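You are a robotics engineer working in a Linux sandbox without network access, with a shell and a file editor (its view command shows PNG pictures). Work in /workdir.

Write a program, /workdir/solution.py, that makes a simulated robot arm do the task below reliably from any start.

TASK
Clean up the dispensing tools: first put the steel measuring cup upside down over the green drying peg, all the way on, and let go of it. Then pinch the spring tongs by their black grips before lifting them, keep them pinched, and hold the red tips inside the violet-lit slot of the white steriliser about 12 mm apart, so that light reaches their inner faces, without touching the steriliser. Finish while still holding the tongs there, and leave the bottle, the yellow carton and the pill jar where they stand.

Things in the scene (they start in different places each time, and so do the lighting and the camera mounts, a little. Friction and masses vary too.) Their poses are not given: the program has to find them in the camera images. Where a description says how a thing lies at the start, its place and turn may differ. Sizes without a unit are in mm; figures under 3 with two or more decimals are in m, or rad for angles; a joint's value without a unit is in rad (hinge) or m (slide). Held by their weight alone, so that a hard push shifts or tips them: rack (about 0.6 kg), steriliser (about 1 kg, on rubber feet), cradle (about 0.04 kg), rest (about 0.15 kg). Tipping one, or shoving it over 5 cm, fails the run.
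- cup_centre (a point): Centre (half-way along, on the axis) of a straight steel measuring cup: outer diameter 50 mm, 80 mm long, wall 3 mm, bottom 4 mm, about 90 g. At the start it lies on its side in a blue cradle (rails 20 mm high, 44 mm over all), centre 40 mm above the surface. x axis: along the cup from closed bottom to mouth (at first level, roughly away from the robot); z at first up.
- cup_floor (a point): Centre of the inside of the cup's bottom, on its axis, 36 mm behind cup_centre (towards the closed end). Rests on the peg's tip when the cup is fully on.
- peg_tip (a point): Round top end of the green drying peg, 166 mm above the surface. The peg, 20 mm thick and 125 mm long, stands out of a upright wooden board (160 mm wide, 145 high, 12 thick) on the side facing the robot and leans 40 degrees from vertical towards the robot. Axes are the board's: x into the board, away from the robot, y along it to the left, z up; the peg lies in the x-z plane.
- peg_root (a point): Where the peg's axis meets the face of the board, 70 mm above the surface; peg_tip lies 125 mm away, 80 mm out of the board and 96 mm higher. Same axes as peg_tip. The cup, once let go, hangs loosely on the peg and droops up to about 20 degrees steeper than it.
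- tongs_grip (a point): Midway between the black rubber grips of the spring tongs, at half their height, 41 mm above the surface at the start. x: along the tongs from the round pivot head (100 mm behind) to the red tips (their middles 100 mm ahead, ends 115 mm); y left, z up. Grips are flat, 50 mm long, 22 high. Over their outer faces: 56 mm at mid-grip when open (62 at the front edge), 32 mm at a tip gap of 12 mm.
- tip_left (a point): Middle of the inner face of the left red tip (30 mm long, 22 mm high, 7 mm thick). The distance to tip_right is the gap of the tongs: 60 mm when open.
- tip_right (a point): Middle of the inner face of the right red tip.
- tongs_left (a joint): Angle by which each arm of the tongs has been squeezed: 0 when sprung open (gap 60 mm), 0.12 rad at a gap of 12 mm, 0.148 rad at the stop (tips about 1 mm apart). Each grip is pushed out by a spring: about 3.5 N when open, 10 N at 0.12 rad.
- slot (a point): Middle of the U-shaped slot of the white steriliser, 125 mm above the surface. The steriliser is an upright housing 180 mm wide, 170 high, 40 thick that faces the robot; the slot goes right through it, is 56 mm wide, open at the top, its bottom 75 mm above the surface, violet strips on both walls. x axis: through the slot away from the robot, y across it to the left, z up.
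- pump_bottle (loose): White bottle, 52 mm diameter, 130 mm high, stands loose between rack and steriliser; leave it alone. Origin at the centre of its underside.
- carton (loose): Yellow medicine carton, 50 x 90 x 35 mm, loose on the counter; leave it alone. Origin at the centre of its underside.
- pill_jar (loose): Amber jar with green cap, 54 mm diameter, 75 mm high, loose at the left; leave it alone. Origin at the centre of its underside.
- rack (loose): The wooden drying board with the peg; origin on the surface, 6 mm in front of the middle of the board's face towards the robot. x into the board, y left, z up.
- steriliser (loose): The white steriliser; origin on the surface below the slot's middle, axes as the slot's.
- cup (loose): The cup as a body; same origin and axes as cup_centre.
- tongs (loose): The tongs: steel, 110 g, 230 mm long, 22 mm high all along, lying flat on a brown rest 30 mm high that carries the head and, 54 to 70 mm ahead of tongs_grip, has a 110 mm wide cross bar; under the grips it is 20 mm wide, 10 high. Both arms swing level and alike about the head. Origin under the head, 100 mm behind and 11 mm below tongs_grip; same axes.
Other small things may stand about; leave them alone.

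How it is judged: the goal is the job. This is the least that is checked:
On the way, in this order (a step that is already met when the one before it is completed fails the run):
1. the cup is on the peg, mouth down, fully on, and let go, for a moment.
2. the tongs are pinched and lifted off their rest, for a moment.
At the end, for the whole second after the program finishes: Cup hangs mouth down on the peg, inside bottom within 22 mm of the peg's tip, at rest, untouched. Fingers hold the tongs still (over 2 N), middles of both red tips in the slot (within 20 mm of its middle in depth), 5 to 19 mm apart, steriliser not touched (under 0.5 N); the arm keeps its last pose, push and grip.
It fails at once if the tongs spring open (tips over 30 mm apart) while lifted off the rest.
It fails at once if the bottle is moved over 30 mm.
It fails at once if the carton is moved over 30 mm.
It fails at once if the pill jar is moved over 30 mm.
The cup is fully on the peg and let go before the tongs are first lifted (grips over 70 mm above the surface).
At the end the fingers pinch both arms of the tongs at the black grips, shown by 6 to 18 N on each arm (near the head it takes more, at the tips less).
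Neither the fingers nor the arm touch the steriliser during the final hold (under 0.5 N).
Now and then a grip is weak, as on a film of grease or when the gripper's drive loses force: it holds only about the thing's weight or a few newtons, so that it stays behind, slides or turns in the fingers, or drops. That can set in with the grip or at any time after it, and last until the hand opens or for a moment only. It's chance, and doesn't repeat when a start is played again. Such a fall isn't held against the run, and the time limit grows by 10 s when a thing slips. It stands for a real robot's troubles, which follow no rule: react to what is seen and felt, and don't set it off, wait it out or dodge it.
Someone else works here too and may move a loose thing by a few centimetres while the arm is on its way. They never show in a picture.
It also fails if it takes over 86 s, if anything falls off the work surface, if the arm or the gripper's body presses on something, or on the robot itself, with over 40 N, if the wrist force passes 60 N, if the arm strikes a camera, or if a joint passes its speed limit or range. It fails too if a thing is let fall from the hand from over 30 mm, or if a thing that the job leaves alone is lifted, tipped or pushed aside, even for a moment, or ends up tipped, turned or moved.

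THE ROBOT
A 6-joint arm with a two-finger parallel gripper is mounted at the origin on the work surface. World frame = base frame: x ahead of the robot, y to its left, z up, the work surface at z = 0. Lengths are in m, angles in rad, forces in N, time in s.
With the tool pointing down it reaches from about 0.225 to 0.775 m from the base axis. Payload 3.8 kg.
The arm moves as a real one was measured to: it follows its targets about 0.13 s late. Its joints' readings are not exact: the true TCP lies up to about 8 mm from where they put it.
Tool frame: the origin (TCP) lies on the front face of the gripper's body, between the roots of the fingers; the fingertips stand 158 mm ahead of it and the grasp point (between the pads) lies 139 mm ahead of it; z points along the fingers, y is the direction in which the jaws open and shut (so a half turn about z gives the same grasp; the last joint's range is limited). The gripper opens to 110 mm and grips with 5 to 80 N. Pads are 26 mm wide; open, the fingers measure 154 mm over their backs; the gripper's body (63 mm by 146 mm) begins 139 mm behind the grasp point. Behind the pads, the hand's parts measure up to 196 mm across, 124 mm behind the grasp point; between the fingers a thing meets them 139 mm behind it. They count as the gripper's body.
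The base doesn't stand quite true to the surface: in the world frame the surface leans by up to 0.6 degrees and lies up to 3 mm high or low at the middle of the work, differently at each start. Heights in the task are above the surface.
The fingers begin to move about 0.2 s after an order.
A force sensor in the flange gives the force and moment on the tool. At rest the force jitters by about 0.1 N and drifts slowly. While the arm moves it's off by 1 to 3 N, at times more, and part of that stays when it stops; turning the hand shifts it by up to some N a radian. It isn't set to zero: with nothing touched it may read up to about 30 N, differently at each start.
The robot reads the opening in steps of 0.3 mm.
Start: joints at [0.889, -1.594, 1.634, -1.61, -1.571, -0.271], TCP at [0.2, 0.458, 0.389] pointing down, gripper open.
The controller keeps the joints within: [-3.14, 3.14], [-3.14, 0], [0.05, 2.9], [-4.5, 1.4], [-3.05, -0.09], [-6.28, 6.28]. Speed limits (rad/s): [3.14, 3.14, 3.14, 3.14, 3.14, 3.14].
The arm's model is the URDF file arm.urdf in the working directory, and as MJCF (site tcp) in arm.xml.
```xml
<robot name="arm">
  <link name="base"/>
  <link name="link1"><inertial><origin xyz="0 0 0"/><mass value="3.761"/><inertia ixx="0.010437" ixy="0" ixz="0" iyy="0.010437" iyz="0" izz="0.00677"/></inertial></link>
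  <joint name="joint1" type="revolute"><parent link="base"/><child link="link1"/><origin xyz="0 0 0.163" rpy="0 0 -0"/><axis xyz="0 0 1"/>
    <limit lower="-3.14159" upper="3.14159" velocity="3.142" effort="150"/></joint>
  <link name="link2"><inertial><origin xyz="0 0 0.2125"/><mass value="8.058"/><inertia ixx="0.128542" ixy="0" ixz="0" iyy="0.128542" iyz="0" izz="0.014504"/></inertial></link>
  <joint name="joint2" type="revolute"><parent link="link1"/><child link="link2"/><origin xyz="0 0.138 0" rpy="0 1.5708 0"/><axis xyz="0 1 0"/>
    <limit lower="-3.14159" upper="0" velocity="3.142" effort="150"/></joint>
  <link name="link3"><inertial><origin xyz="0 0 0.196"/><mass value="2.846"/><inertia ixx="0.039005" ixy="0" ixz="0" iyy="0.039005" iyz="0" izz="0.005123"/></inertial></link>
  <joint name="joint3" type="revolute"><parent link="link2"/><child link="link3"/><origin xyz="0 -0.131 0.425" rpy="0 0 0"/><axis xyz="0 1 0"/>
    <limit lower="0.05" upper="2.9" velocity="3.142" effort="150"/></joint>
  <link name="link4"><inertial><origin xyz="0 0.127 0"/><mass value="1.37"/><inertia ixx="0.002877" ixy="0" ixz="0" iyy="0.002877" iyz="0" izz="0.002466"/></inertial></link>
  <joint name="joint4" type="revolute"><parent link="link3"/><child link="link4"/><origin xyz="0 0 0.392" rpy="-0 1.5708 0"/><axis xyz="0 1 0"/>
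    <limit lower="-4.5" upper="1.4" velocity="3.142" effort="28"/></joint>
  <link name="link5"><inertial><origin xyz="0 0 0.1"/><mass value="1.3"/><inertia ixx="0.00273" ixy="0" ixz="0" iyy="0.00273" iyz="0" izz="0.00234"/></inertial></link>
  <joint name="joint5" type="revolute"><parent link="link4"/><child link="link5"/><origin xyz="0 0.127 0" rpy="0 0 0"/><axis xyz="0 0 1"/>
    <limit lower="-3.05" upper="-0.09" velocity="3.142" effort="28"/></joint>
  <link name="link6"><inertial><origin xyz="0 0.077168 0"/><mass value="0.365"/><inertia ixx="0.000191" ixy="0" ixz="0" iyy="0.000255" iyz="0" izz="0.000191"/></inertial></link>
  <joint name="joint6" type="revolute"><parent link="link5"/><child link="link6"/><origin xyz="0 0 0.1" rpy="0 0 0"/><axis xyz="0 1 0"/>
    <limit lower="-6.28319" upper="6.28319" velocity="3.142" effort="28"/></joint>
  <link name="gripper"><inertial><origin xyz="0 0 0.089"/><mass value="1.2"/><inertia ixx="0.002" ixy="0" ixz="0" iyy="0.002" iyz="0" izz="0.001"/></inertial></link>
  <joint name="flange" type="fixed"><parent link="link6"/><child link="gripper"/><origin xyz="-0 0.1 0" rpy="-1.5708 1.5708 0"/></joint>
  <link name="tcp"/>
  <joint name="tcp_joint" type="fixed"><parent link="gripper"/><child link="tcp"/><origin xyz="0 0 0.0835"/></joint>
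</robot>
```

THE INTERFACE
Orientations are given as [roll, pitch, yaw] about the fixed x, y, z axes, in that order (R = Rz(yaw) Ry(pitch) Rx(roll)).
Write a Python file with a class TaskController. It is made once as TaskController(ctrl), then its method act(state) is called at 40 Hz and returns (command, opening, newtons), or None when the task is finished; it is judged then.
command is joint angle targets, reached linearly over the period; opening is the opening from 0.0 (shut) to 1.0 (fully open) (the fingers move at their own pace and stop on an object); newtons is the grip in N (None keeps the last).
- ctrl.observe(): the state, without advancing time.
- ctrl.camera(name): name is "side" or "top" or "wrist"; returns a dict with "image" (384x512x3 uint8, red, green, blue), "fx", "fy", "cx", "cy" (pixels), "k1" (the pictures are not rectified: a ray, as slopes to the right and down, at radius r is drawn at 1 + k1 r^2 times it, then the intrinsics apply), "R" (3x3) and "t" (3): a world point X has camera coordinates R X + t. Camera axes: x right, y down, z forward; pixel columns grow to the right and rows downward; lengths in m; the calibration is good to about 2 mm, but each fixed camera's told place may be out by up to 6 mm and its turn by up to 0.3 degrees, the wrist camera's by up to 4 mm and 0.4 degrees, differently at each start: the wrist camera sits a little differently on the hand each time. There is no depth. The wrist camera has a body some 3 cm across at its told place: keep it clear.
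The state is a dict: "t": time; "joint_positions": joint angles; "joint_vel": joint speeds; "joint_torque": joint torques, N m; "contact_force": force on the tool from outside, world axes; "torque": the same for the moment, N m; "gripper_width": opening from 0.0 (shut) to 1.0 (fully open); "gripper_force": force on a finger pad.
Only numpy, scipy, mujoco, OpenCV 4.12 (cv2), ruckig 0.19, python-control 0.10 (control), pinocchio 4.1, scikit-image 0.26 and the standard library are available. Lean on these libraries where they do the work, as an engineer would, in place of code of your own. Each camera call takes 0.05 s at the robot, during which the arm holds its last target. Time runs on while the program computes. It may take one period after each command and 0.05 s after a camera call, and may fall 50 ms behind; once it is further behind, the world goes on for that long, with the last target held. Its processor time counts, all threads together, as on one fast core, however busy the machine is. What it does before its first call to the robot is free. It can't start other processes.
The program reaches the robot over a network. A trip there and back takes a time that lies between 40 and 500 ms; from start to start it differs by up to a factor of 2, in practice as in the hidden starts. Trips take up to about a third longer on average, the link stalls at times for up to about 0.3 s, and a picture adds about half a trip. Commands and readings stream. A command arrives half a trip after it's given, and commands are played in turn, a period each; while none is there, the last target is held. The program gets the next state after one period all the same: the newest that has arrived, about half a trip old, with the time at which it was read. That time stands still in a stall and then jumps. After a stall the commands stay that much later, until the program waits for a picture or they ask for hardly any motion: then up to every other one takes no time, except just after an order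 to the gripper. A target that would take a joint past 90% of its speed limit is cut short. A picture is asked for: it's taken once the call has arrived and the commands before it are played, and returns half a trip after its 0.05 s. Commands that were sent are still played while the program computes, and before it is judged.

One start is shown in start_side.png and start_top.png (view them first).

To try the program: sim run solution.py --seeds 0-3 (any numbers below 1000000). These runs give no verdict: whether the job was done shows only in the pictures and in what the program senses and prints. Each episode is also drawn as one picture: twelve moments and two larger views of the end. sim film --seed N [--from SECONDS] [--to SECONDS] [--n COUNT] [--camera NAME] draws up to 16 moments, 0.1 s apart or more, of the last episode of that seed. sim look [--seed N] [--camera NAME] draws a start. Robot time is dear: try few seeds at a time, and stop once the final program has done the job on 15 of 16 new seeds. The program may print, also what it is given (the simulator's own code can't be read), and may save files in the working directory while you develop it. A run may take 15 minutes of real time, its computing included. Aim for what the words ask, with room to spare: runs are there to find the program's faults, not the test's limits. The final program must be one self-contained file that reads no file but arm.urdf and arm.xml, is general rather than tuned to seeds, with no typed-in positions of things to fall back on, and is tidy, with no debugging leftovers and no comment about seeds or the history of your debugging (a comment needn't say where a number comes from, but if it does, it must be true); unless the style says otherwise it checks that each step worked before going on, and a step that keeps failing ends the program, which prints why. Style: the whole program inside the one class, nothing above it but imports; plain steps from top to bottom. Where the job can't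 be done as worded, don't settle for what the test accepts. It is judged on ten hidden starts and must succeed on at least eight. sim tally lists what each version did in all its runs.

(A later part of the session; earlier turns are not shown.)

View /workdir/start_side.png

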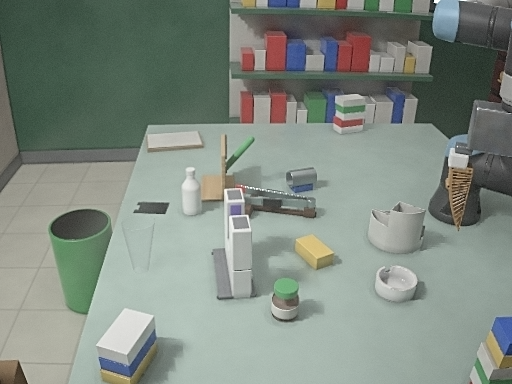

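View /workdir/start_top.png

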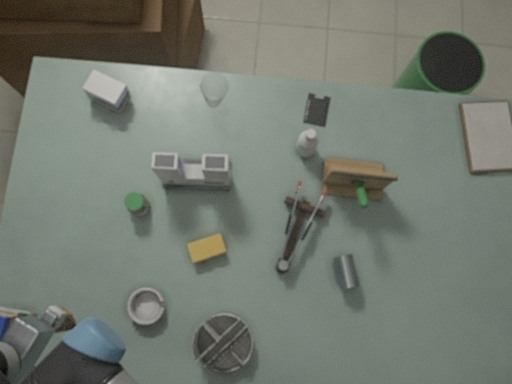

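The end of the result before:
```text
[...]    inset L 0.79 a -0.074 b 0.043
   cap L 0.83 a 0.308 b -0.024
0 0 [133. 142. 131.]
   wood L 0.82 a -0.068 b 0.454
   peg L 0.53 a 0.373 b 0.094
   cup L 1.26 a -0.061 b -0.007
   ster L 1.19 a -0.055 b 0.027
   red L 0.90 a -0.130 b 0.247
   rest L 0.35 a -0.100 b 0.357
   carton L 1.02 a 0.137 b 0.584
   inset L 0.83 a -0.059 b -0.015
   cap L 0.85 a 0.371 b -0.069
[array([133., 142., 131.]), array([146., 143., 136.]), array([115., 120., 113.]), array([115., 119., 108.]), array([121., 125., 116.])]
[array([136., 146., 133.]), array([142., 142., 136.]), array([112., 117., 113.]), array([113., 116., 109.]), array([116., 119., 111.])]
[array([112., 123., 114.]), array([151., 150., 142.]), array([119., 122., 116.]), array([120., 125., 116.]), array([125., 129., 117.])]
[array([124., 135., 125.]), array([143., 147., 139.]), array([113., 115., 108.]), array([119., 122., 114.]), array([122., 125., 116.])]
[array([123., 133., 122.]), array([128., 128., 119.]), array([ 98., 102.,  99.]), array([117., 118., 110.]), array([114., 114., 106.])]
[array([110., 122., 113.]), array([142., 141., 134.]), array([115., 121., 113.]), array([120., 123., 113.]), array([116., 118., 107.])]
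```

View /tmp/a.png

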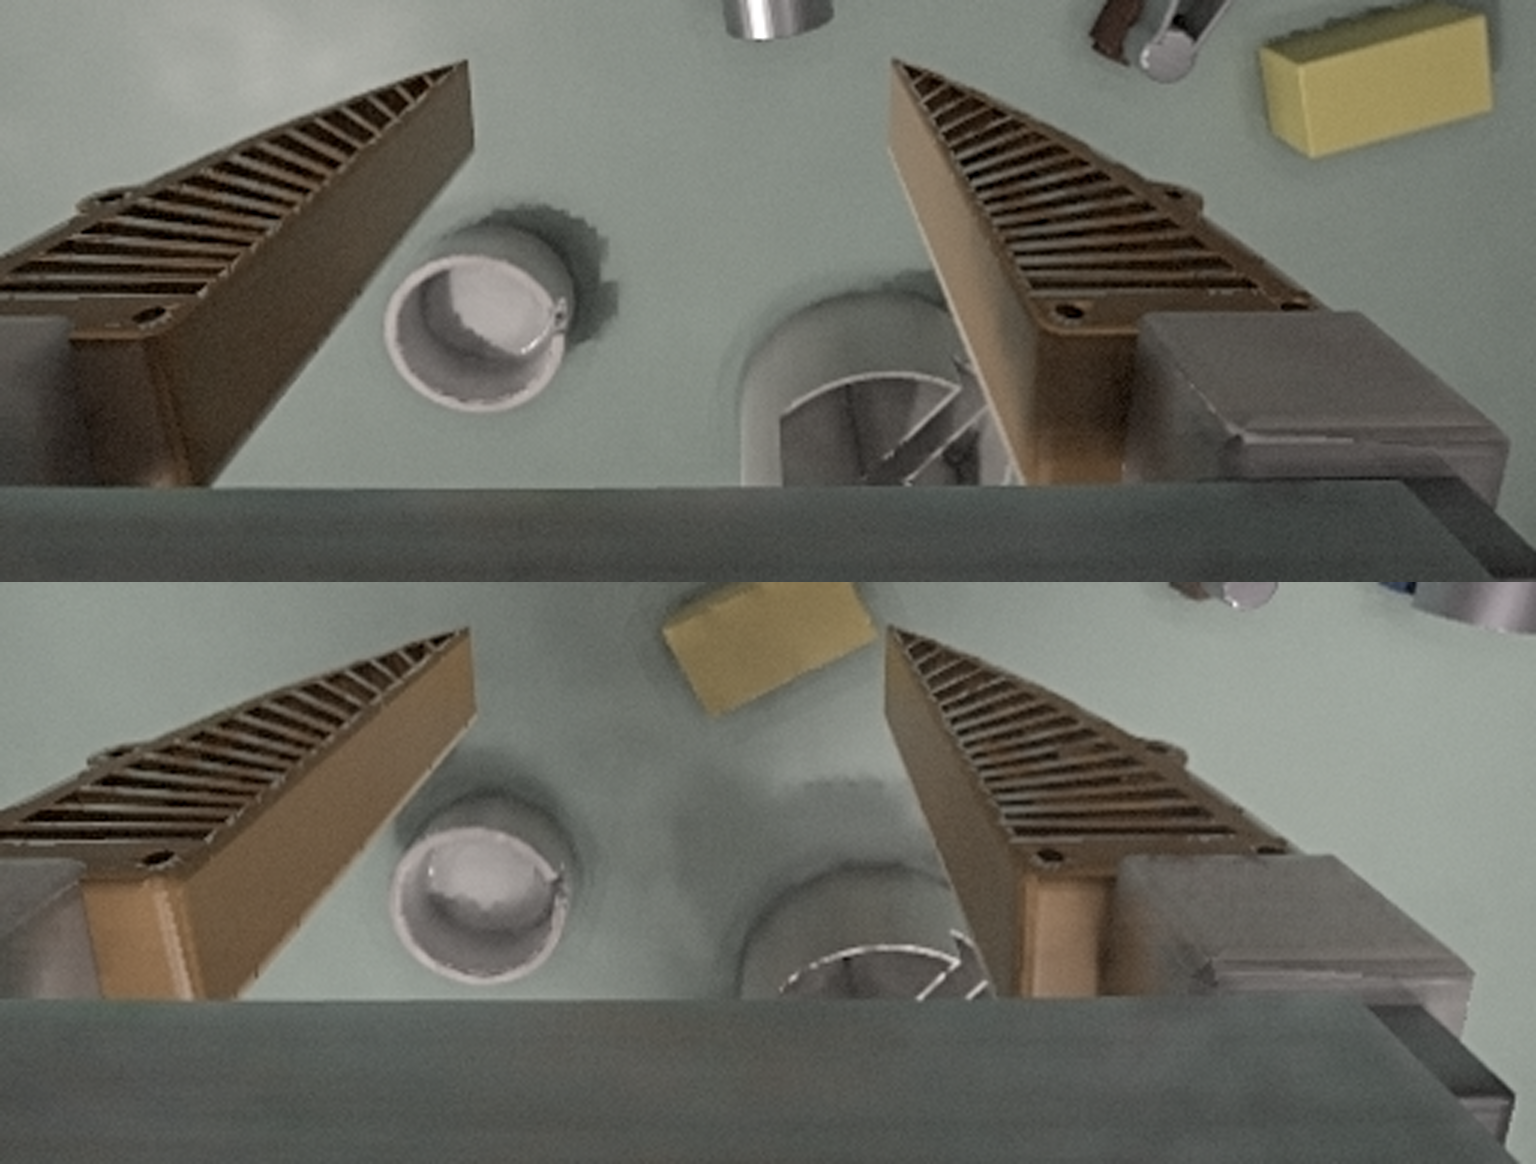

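```bash
cd /workdir; cat > dev/vis.py <<'E'
import itertools
import cv2, mujoco, numpy as np
from scipy.spatial.transform import Rotation

class V:
    @staticmethod
    def pose(xyz=(0,0,0), roll=0.0, pitch=0.0, yaw=0.0):
        T=np.eye(4); T[:3,:3]=Rotation.from_euler('xyz',[roll,pitch,yaw]).as_matrix(); T[:3,3]=xyz; return T
    @staticmethod
    def apply(T,X): return np.asarray(X)@T[:3,:3].T+T[:3,3]
    @staticmethod
    def box(x,y,z): return np.array(list(itertools.product(x,y,z)),float)/1000
    @staticmethod
    def ring(x,r,n=28):
        a=np.linspace(0,2*np.pi,n,endpoint=False); return np.c_[np.full(n,x),r*np.cos(a),r*np.sin(a)]/1000
    def fingers(s,width,P=(11.,13.,62.,32.,1.5)):
        tw,rw,rz,rt,tt=P
        h=width*500
        f=np.vstack([s.box((-tw,tw),(h,h+tt),(158,)),s.box((-rw,rw),(h,h+rt),(rz,))])
        return [('wood',f),('wood',f*[1,-1,1])]
    def cup(s): return [('steel',np.vstack([s.ring(-40,25),s.ring(40,25)]))]
    def rack(s,P=(-30,80,10,0)):
        peg=np.vstack([s.ring(0,10)]+[s.ring(115+10*np.sin(a),10*np.cos(a),16) for a in np.linspace(0,1.5,5)])
        peg=s.apply(s.pose((P[3]/1000,0,.07),pitch=-np.radians(130)),peg)
        return [('green',peg),('wood',s.box((0,12),(-80,80),(0,145))),('wood',s.box(P[:2],(-80,80),(0,P[2])))]
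    def steriliser(s,P=(15.5,35.5,82.5,171)):
        parts=[]
        for k in (1,-1):
            parts+=[('grey',s.box((-20,20),(28*k,90*k),(0,170))),('shade',s.box((-P[0],P[0]),(P[1]*k,P[2]*k),(P[3],)))]
        return parts+[('grey',s.box((-20,20),(-90,90),(0,75)))]
    def tongs(s,squeeze=0.0,P=(11,15,7,10)):
        parts=[('steel',s.apply(s.pose((-.1,0,0),pitch=np.pi/2),np.vstack([s.ring(-11,P[1]),s.ring(11,P[1])])))]
        for k in (1,-1):
            arm=s.pose((-.1,0,0),yaw=k*(.12-squeeze))
            parts+=[('red',s.apply(arm,s.box((185,215),(6*k,13*k),(-11,11)))),('black',s.apply(arm,s.box((75,125),(P[0]*k,16*k),(-11,11))))]
        return parts

    def prepare(s,c):
        v=dict(c); v['T']=np.eye(4); v['T'][:3,:3]=c['R']; v['T'][:3,3]=c['t']
        rgb=c['image'].astype(np.float32)+1
        sub=rgb[::6,::6].reshape(-1,3); ch=sub/sub.mean(1,keepdims=True)
        a=ch[:,1]-(ch[:,0]+ch[:,2])/2
        table=np.median(sub[(a>.04)&(a<.16)&(abs(ch[:,0]-ch[:,2])<.1)&(sub[:,1]>70)],0)
        r,g,b=cv2.split(rgb/table); L=(r+g+b)/3; soft=cv2.GaussianBlur(L,(0,0),1.2)+.03
        green,warm=g-(r+b)/2,r-b; A,B=green/soft,warm/soft
        ramp=lambda x,lo,hi: np.clip((x-lo)/(hi-lo),0,1)
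        grey=ramp(A,-.015,-.05)*ramp(B,.2,.1)*ramp(L,.25,.45)
        v['mask']=dict(green=ramp(A,.08,.2)*ramp(B,.35,.25),wood=ramp(B,.1,.25)*ramp(A,.04,0)*ramp(L,.35,.55),red=ramp(A,-.08,-.16)*ramp(B,.08,.2),
            grey=grey,steel=grey,black=ramp(L,.7,.35),shade=grey*ramp(L/cv2.blur(L,(15,15)),1.15,.9))
        v['edge']=dict(green=green*4-L*.5,wood=warm*3,red=(r-g)*3,black=-L*1.5,shade=-L*2,steel=-A*8,grey=-A*8); v['L']=L
        v['free']=np.ones(L.shape,np.uint8)
        return v
    def project(s,v,X):
        C=s.apply(v['T'],X); xy=C[:,:2]/np.maximum(C[:,2:],.01)
        return xy*(1+v['k1']*np.minimum((xy**2).sum(1,keepdims=True),1.5))*[v['fx'],v['fy']]+[v['cx'],v['cy']]
    def unproject(s,v,px,z):
        xy=cv2.undistortPoints(np.float64([[px]]),np.array([[v['fx'],0,v['cx']],[0,v['fy'],v['cy']],[0,0,1]]),np.array([v['k1'],0,0,0]))[0,0]
        W=np.linalg.inv(v['T']); d=W[:3,:3]@[*xy,1]; return W[:3,3]+d*(z-W[2,3])/d[2]
    def search(s,v,model,poses,reach):
        best=(-1,None)
        H,W=v['free'].shape
        for T in poses:
            px=[s.project(v,s.apply(T,X)) for _,X in model]; allp=np.vstack(px)
            lo=np.floor(allp.min(0)).astype(int)-6; size=np.ceil(allp.max(0)).astype(int)+7-lo
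            o=s.project(v,T[None,:3,3])[0]
            if not(0<=o[0]<W and 0<=o[1]<H): continue
            r=int(reach*v['fx']/s.apply(v['T'],T[:3,3])[2])+1
            stamps={}
            for (col,_),p in zip(model,px):
                m=stamps.setdefault(col,np.zeros(size[::-1],np.uint8))
                cv2.fillConvexPoly(m,cv2.convexHull(np.int32((p-lo)*16)),1,shift=4)
            score=0
            for col,m in stamps.items():
                halo=cv2.dilate(m,np.ones((9,9),np.uint8))-m
                k=np.float32(m/max(m.sum(),1)-halo/max(halo.sum(),1))
                area=cv2.warpAffine(v['mask'][col],np.float32([[1,0,r-lo[0]],[0,1,r-lo[1]]]),tuple(size+2*r),flags=cv2.INTER_NEAREST)
                score=score+cv2.matchTemplate(area,k,cv2.TM_CCORR)/len(stamps)
            _,top,_,at=cv2.minMaxLoc(score)
            if top>best[0]:
                F=T.copy(); F[:3,3]=s.unproject(v,o+at-r,T[2,3]); best=(top,F)
        return best
    def outline(s,v,model,T):
        px=[s.project(v,s.apply(T,X)).astype(np.float32) for _,X in model]
        hulls=[cv2.convexHull(p,returnPoints=False)[:,0] for p in px]
        out=[]
        for i,((col,X),p,h) in enumerate(zip(model,px,hulls)):
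            h=np.r_[h,h[0]]; d=np.diff(p[h],axis=0); l=np.linalg.norm(d,axis=1)+1e-9; c=np.r_[0,np.cumsum(l)]
            u=np.arange(1,c[-1],max(2.5,c[-1]/120)); j=np.searchsorted(c,u)-1; f=((u-c[j])/l[j])[:,None]
            P=X[h[j]]*(1-f)+X[h[j+1]]*f; n=np.c_[d[j,1],-d[j,0]]/l[j,None]
            q=s.project(v,s.apply(T,P)); qi=np.int32(np.round(q))
            ok=(qi>=4).all(1)&(qi<np.array(v['free'].shape[::-1])-4).all(1)
            ok[ok]=v['free'][qi[ok,1],qi[ok,0]]>0
            for k,(other,_) in enumerate(model):
                if k!=i and other==col:
                    poly=px[k][hulls[k]]; e=np.roll(poly,-1,0)-poly; w=(q+n)[:,None]-poly
                    ok&=~(e[:,0]*w[...,1]-e[:,1]*w[...,0]>0).all(1)
            out.append((col,P[ok],n[ok],q[ok]))
        return out
    def edges(s,v,model,T,w):
        PP,NN,OO,SS=[],[],[],[]
        k=np.arange(-w-1.5,w+1.6,.5)
        for col,P,n,q in s.outline(v,model,T):
            if not len(P): continue
            grid=np.float32(q[:,None]+k[None,:,None]*n[:,None]); 
            def slope(img):
                p=cv2.remap(img,grid,None,cv2.INTER_LINEAR,borderMode=cv2.BORDER_REPLICATE); return p[:,:-4]-p[:,4:]
            g=slope(v['edge'][col])
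            if col in('steel','grey'): g=g+np.minimum(abs(slope(v['L'])),.25)*(2 if w<4 else .5)
            o=k[2:-2]; i=np.argmax((g*np.exp(-.5*(o/w)**2))[:,1:-1],1)+1; r=np.arange(len(i))
            a,b,c=g[r,i-1],g[r,i],g[r,i+1]
            OO.append(o[i]+.5*np.clip((a-c)/np.minimum(2*(a-2*b+c),-1e-6),-1,1)); SS.append(np.clip((b-.06)/.2,0,1)); PP.append(P); NN.append(n)
        if not PP: return np.zeros((0,3)),np.zeros((0,2)),np.zeros(0),np.zeros(0)
        return np.vstack(PP),np.vstack(NN),np.concatenate(OO),np.concatenate(SS)
    @staticmethod
    def nudge(T,d):
        D=np.eye(4); D[:3,:3]=Rotation.from_rotvec(d[3:]).as_matrix(); D[:3,3]=d[:3]; return T@D
    def fit(s,views,model,T0,sigma,windows=(7,5,4,3,2,2)):
        sigma=np.array(sigma,float); x=np.zeros(6)
        for w in windows:
            T=s.nudge(T0,x*sigma); Ts=[s.nudge(T0,(x+.01*e)*sigma) for e in np.eye(6)]
            J,O,S=[],[],[]
            for v in views:
                P,n,o,st=s.edges(v,model,T,w); q=s.project(v,s.apply(T,P))
                J.append(np.column_stack([((s.project(v,s.apply(U,P))-q)*n).sum(1)/.01 for U in Ts])); O.append(o); S.append(st)
            J,O,S=np.vstack(J),np.concatenate(O),np.concatenate(S); d=np.zeros(6)
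            for _ in range(4):
                wt=S/(1+((O-J@d)/(w/3))**2)*.25
                d=np.linalg.solve(J.T@(J*wt[:,None])+np.eye(6),J.T@(wt*O)-x)
            x+=d
        return s.nudge(T0,x*sigma), float((S*(abs(O-J@d)<1.3)).sum()/max(len(O),20))
    def draw(s,v,model,T,im=None,f=3):
        if im is None: im=cv2.resize(v['image'][...,::-1],None,fx=f,fy=f,interpolation=cv2.INTER_CUBIC)
        for col,P,n,q in s.outline(v,model,T):
            for p in q: cv2.circle(im,tuple(np.int32(np.round((p+.5)*f-.5))),1,(0,255,255) if col!='shade' else (0,0,255),-1)
        return im
_m=mujoco.MjModel.from_xml_path('/workdir/arm.xml'); _d=mujoco.MjData(_m)
def fk(q):
    _d.qpos[:]=q; mujoco.mj_kinematics(_m,_d); T=np.eye(4); T[:3,3]=_d.site_xpos[0]; T[:3,:3]=_d.site_xmat[0].reshape(3,3); return T
def show(T): return np.r_[T[:3,3]*1000,Rotation.from_matrix(T[:3,:3]).as_euler('xyz',degrees=True)]
np.set_printoptions(precision=1,suppress=True,linewidth=200)
E
cat > dev/t1.py <<'E'
from vis import *
import pickle,time
s=V(); ims=[]
for k in range(6):
    L=pickle.load(open(f'data/s{k}.pkl','rb')); v=s.prepare(L[0]); im=None
    for name,m,z,yaws in [('rack',s.rack(),0,np.arange(-.45,.46,.15)),('ster',s.steriliser(),0,np.arange(-.45,.46,.15)),('tongs',s.tongs(),.041,np.arange(-.6,.61,.1)),('cup',s.cup(),.04,np.arange(-.6,.61,.2))]:
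        t=time.process_time()
        sc,T=s.search(v,m,[s.pose((x,y,z),yaw=a) for x in np.arange(.4,.81,.12) for y in np.arange(-.3,.31,.12) for a in yaws],.065)
        T2,q=s.fit([v],m,T,[.01,.01,.003,.003,.003,.1],(4,3,2,2))
        print(k,name,'%.2f'%sc,show(T),show(T2),'%.2f %.2fs'%(q,time.process_time()-t)); im=s.draw(v,m,T2,im)
    ims.append(im[300:900,350:1400])
cv2.imwrite('/tmp/a.png',np.vstack([np.hstack(ims[i:i+2]) for i in (0,2,4)]))
E
cd dev; OMP_NUM_THREADS=1 python t1.py
```

View /tmp/a.png

```text
0 rack 0.65 [630.2 236.5   0.    0.    0.   -0. ] [632.4 241.4  -0.5   0.   -0.   -0.4] 0.73 0.38s
0 ster 0.61 [ 696.6 -221.5    0.     0.     0.    -0. ] [ 690.2 -218.6   -1.1    0.    -0.1    3.5] 0.94 0.52s
0 tongs 0.37 [538.2 -43.3  41.    0.    0.  -22.9] [538.4 -44.8  41.    0.   -0.  -24.4] 0.79 1.42s
0 cup 0.63 [499.9 180.2  40.    0.    0.    0. ] [500.5 174.5  39.9  -0.   -0.   -0. ] 0.67 0.05s
1 rack 0.69 [ 658.6 -200.6    0.     0.     0.    17.2] [ 663.2 -200.1   -0.9   -0.    -0.    11.2] 0.73 0.36s
1 ster 0.58 [616.9 273.3   0.    0.    0.   -0. ] [620.2 275.7  -0.9   0.   -0.   -1.6] 0.95 0.35s
1 tongs 0.48 [523.  -50.   41.    0.    0.    5.7] [523.  -50.2  41.   -0.   -0.    6.8] 0.85 0.96s
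1 cup 0.65 [ 488.2 -202.8   40.     0.     0.   -11.5] [ 486.  -202.4   39.9    0.    -0.   -12.4] 0.71 0.04s
2 rack 0.66 [684.8 235.9   0.    0.    0.   -8.6] [684.6 233.9  -0.5   0.   -0.   -5.6] 0.67 0.36s
2 ster 0.64 [ 641.  -234.     0.     0.     0.    -8.6] [ 639.4 -240.4   -0.8    0.    -0.1   -7.6] 0.84 0.38s
2 tongs 0.34 [528.7  18.   41.    0.    0.   17.2] [527.4  20.6  41.    0.   -0.   15.7] 0.38 1.01s
2 cup 0.77 [ 505.6 -193.4   40.     0.     0.     0. ] [ 505.3 -190.5   39.8    0.    -0.    -0.6] 0.84 0.04s
3 rack 0.74 [ 646.4 -220.5    0.     0.     0.    -0. ] [ 646.2 -219.3   -0.8   -0.     0.    -2.7] 0.56 0.36s
3 ster 0.54 [707.5 144.4   0.    0.    0.   -8.6] [699.9 148.   -1.1  -0.   -0.1  -5.9] 0.78 0.39s
3 tongs 0.35 [524.2 -16.8  41.    0.    0.  -17.2] [524.2 -18.   41.1   0.   -0.  -16.9] 0.82 0.98s
3 cup 0.76 [492.3 156.2  40.    0.    0.    0. ] [490.8 155.   39.8  -0.   -0.   -0.1] 0.89 0.04s
4 rack 0.65 [655.5 195.1   0.    0.    0.   -8.6] [656.3 193.   -0.6  -0.   -0.   -9.5] 0.71 0.37s
4 ster 0.65 [ 631.2 -262.1    0.     0.     0.    -8.6] [ 632.  -266.4   -0.8   -0.     0.    -5.9] 0.90 0.36s
4 tongs 0.44 [558.3 -21.7  41.    0.    0.   11.5] [559.3 -19.4  40.9   0.   -0.   10.4] 0.90 0.94s
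4 cup 0.81 [ 477.2 -158.7   40.     0.     0.   -11.5] [ 477.7 -155.8   39.8    0.    -0.    -8.7] 0.81 0.04s
5 rack 0.75 [ 642.  -161.4    0.     0.     0.    -0. ] [ 643.2 -161.8   -0.9    0.     0.     0.8] 0.64 0.34s
5 ster 0.62 [681.  227.4   0.    0.    0.   -8.6] [676.1 222.2  -1.2   0.   -0.1  -8.1] 0.90 0.34s
5 tongs 0.43 [534.1  -0.   41.    0.    0.    5.7] [535.5  -1.1  41.1  -0.   -0.    6.4] 0.84 0.95s
5 cup 0.80 [455.  163.3  40.    0.    0.    0. ] [454.9 162.8  39.9  -0.   -0.    1.1] 0.79 0.04s
```

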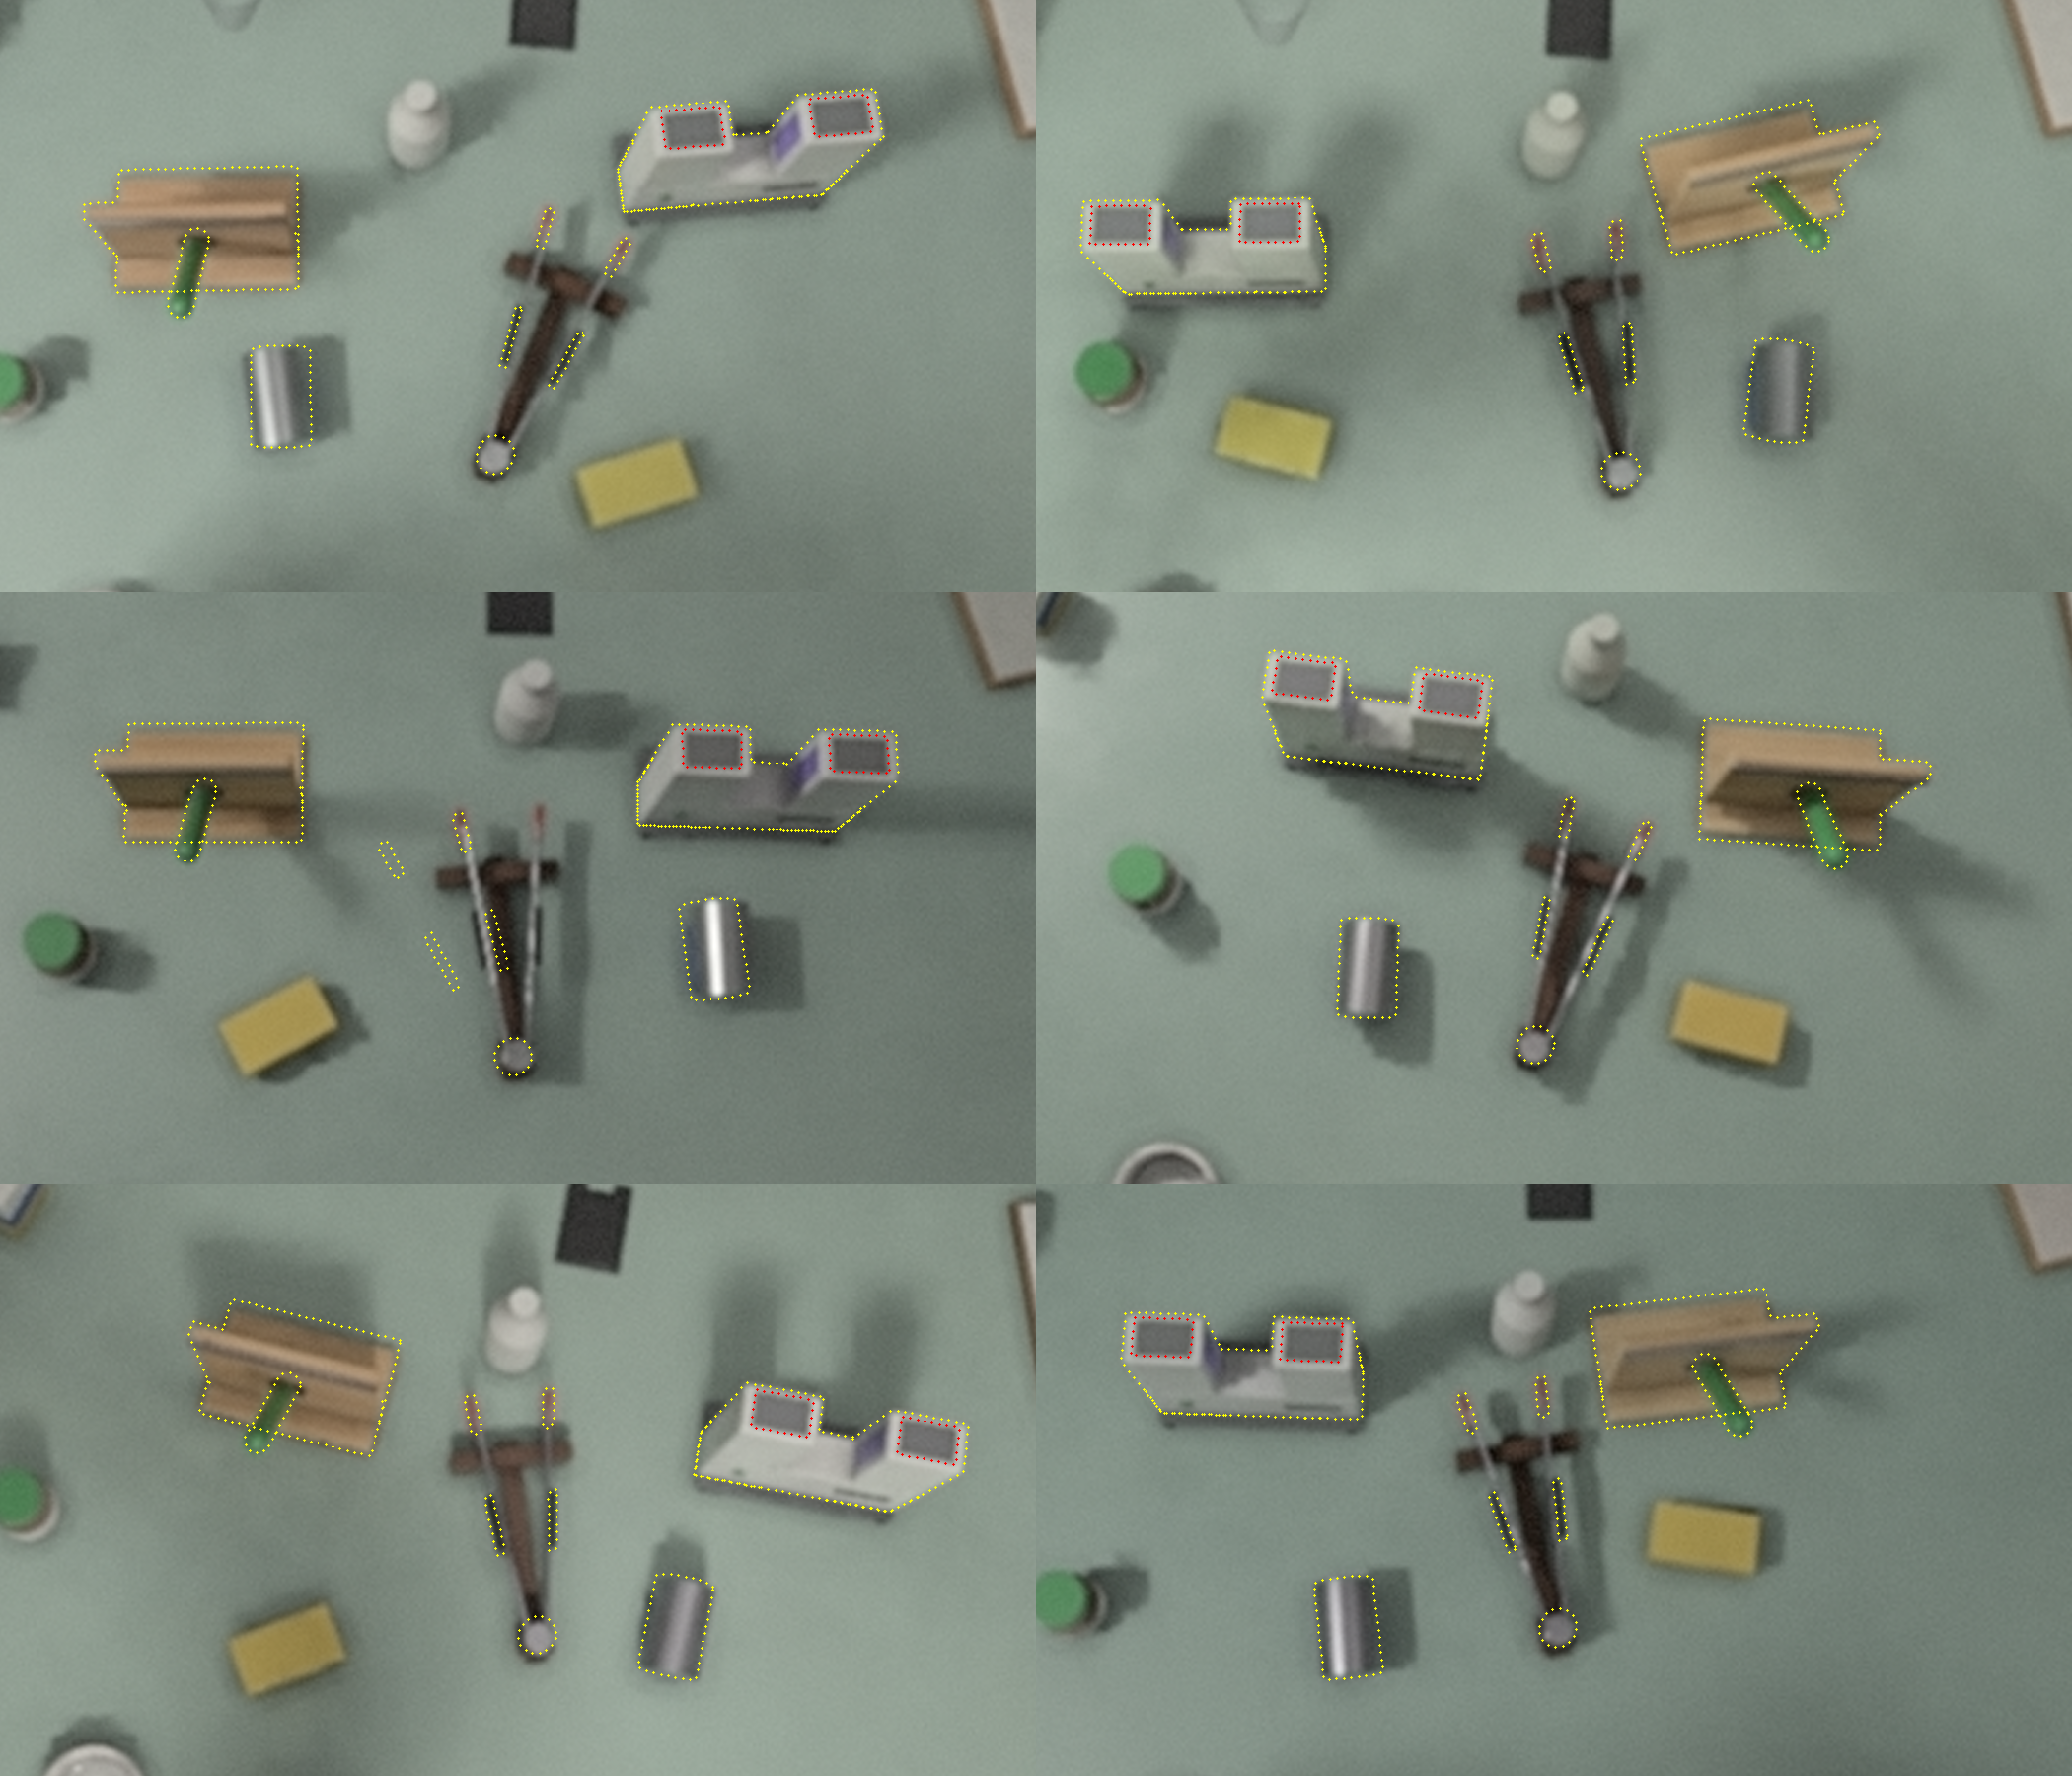

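```bash
cd /workdir/dev; cat > t2.py <<'E'
from vis import *
import pickle,time
from scipy.optimize import minimize, least_squares
s=V(); ims=[]
Ls=[pickle.load(open(f'data/s{k}.pkl','rb')) for k in range(6)]
def handview(c):
    v=s.prepare(c); v['T']=v['T']@fk(c['st']['joint_positions']); v['free'][300:]=0
    v['edge']['wood']=v['edge']['wood']-v['L']*.7
    return v
Vs=[[handview(c) for c in L[2:]] for L in Ls]
print((np.linalg.inv(Vs[0][0]['T'])*1000), (np.linalg.inv(Vs[0][3]['T'])*1000))
sig=[.0025]*3+[.004]*3
def run(P,vb=False):
    m=s.fingers(.11,P); tot=0; 
    for k in range(6):
        T,q=s.fit(Vs[k][:2],m,np.eye(4),sig,(9,7,5,3,2))
        P_,n,o,st=s.edges(Vs[k][0],m,T,2); tot+=np.mean(st*np.exp(-o**2/2))
        if vb: print(show(T),'%.2f'%q); ims.append(s.draw(Vs[k][0],m,T)[570:1000])
    return -tot
P=np.array((11.,13.,62.,32.,1.5))
run(P,1)
cv2.imwrite('/tmp/a.png',np.vstack(ims[:4]))
E
OMP_NUM_THREADS=1 python t2.py
```

View /tmp/a.png

```text
[[    0.7   974.    226.7   -75.1]
 [-1000.      0.9    -0.8   -20.9]
 [   -1.   -226.7   974.    -63.6]
 [    0.      0.      0.   1000. ]] [[    1.1   974.    226.8   -75.1]
 [-1000.      1.3    -0.7   -20.7]
 [   -1.   -226.8   974.    -63.5]
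 [    0.      0.      0.   1000. ]]
[-1.  -1.5 -0.  -0.1  0.2 -0.2] 0.50
[-1.2  1.8  2.7 -0.1  0.2 -0.2] 0.45
[-0.9 -1.3  0.4 -0.   0.2 -0.1] 0.48
[-2.5 -0.5  1.7 -0.   0.2 -0.1] 0.49
[-4.  -0.5  1.3 -0.   0.1 -0.1] 0.45
[-6.1 -1.1  1.2  0.   0.1 -0.1] 0.40
```

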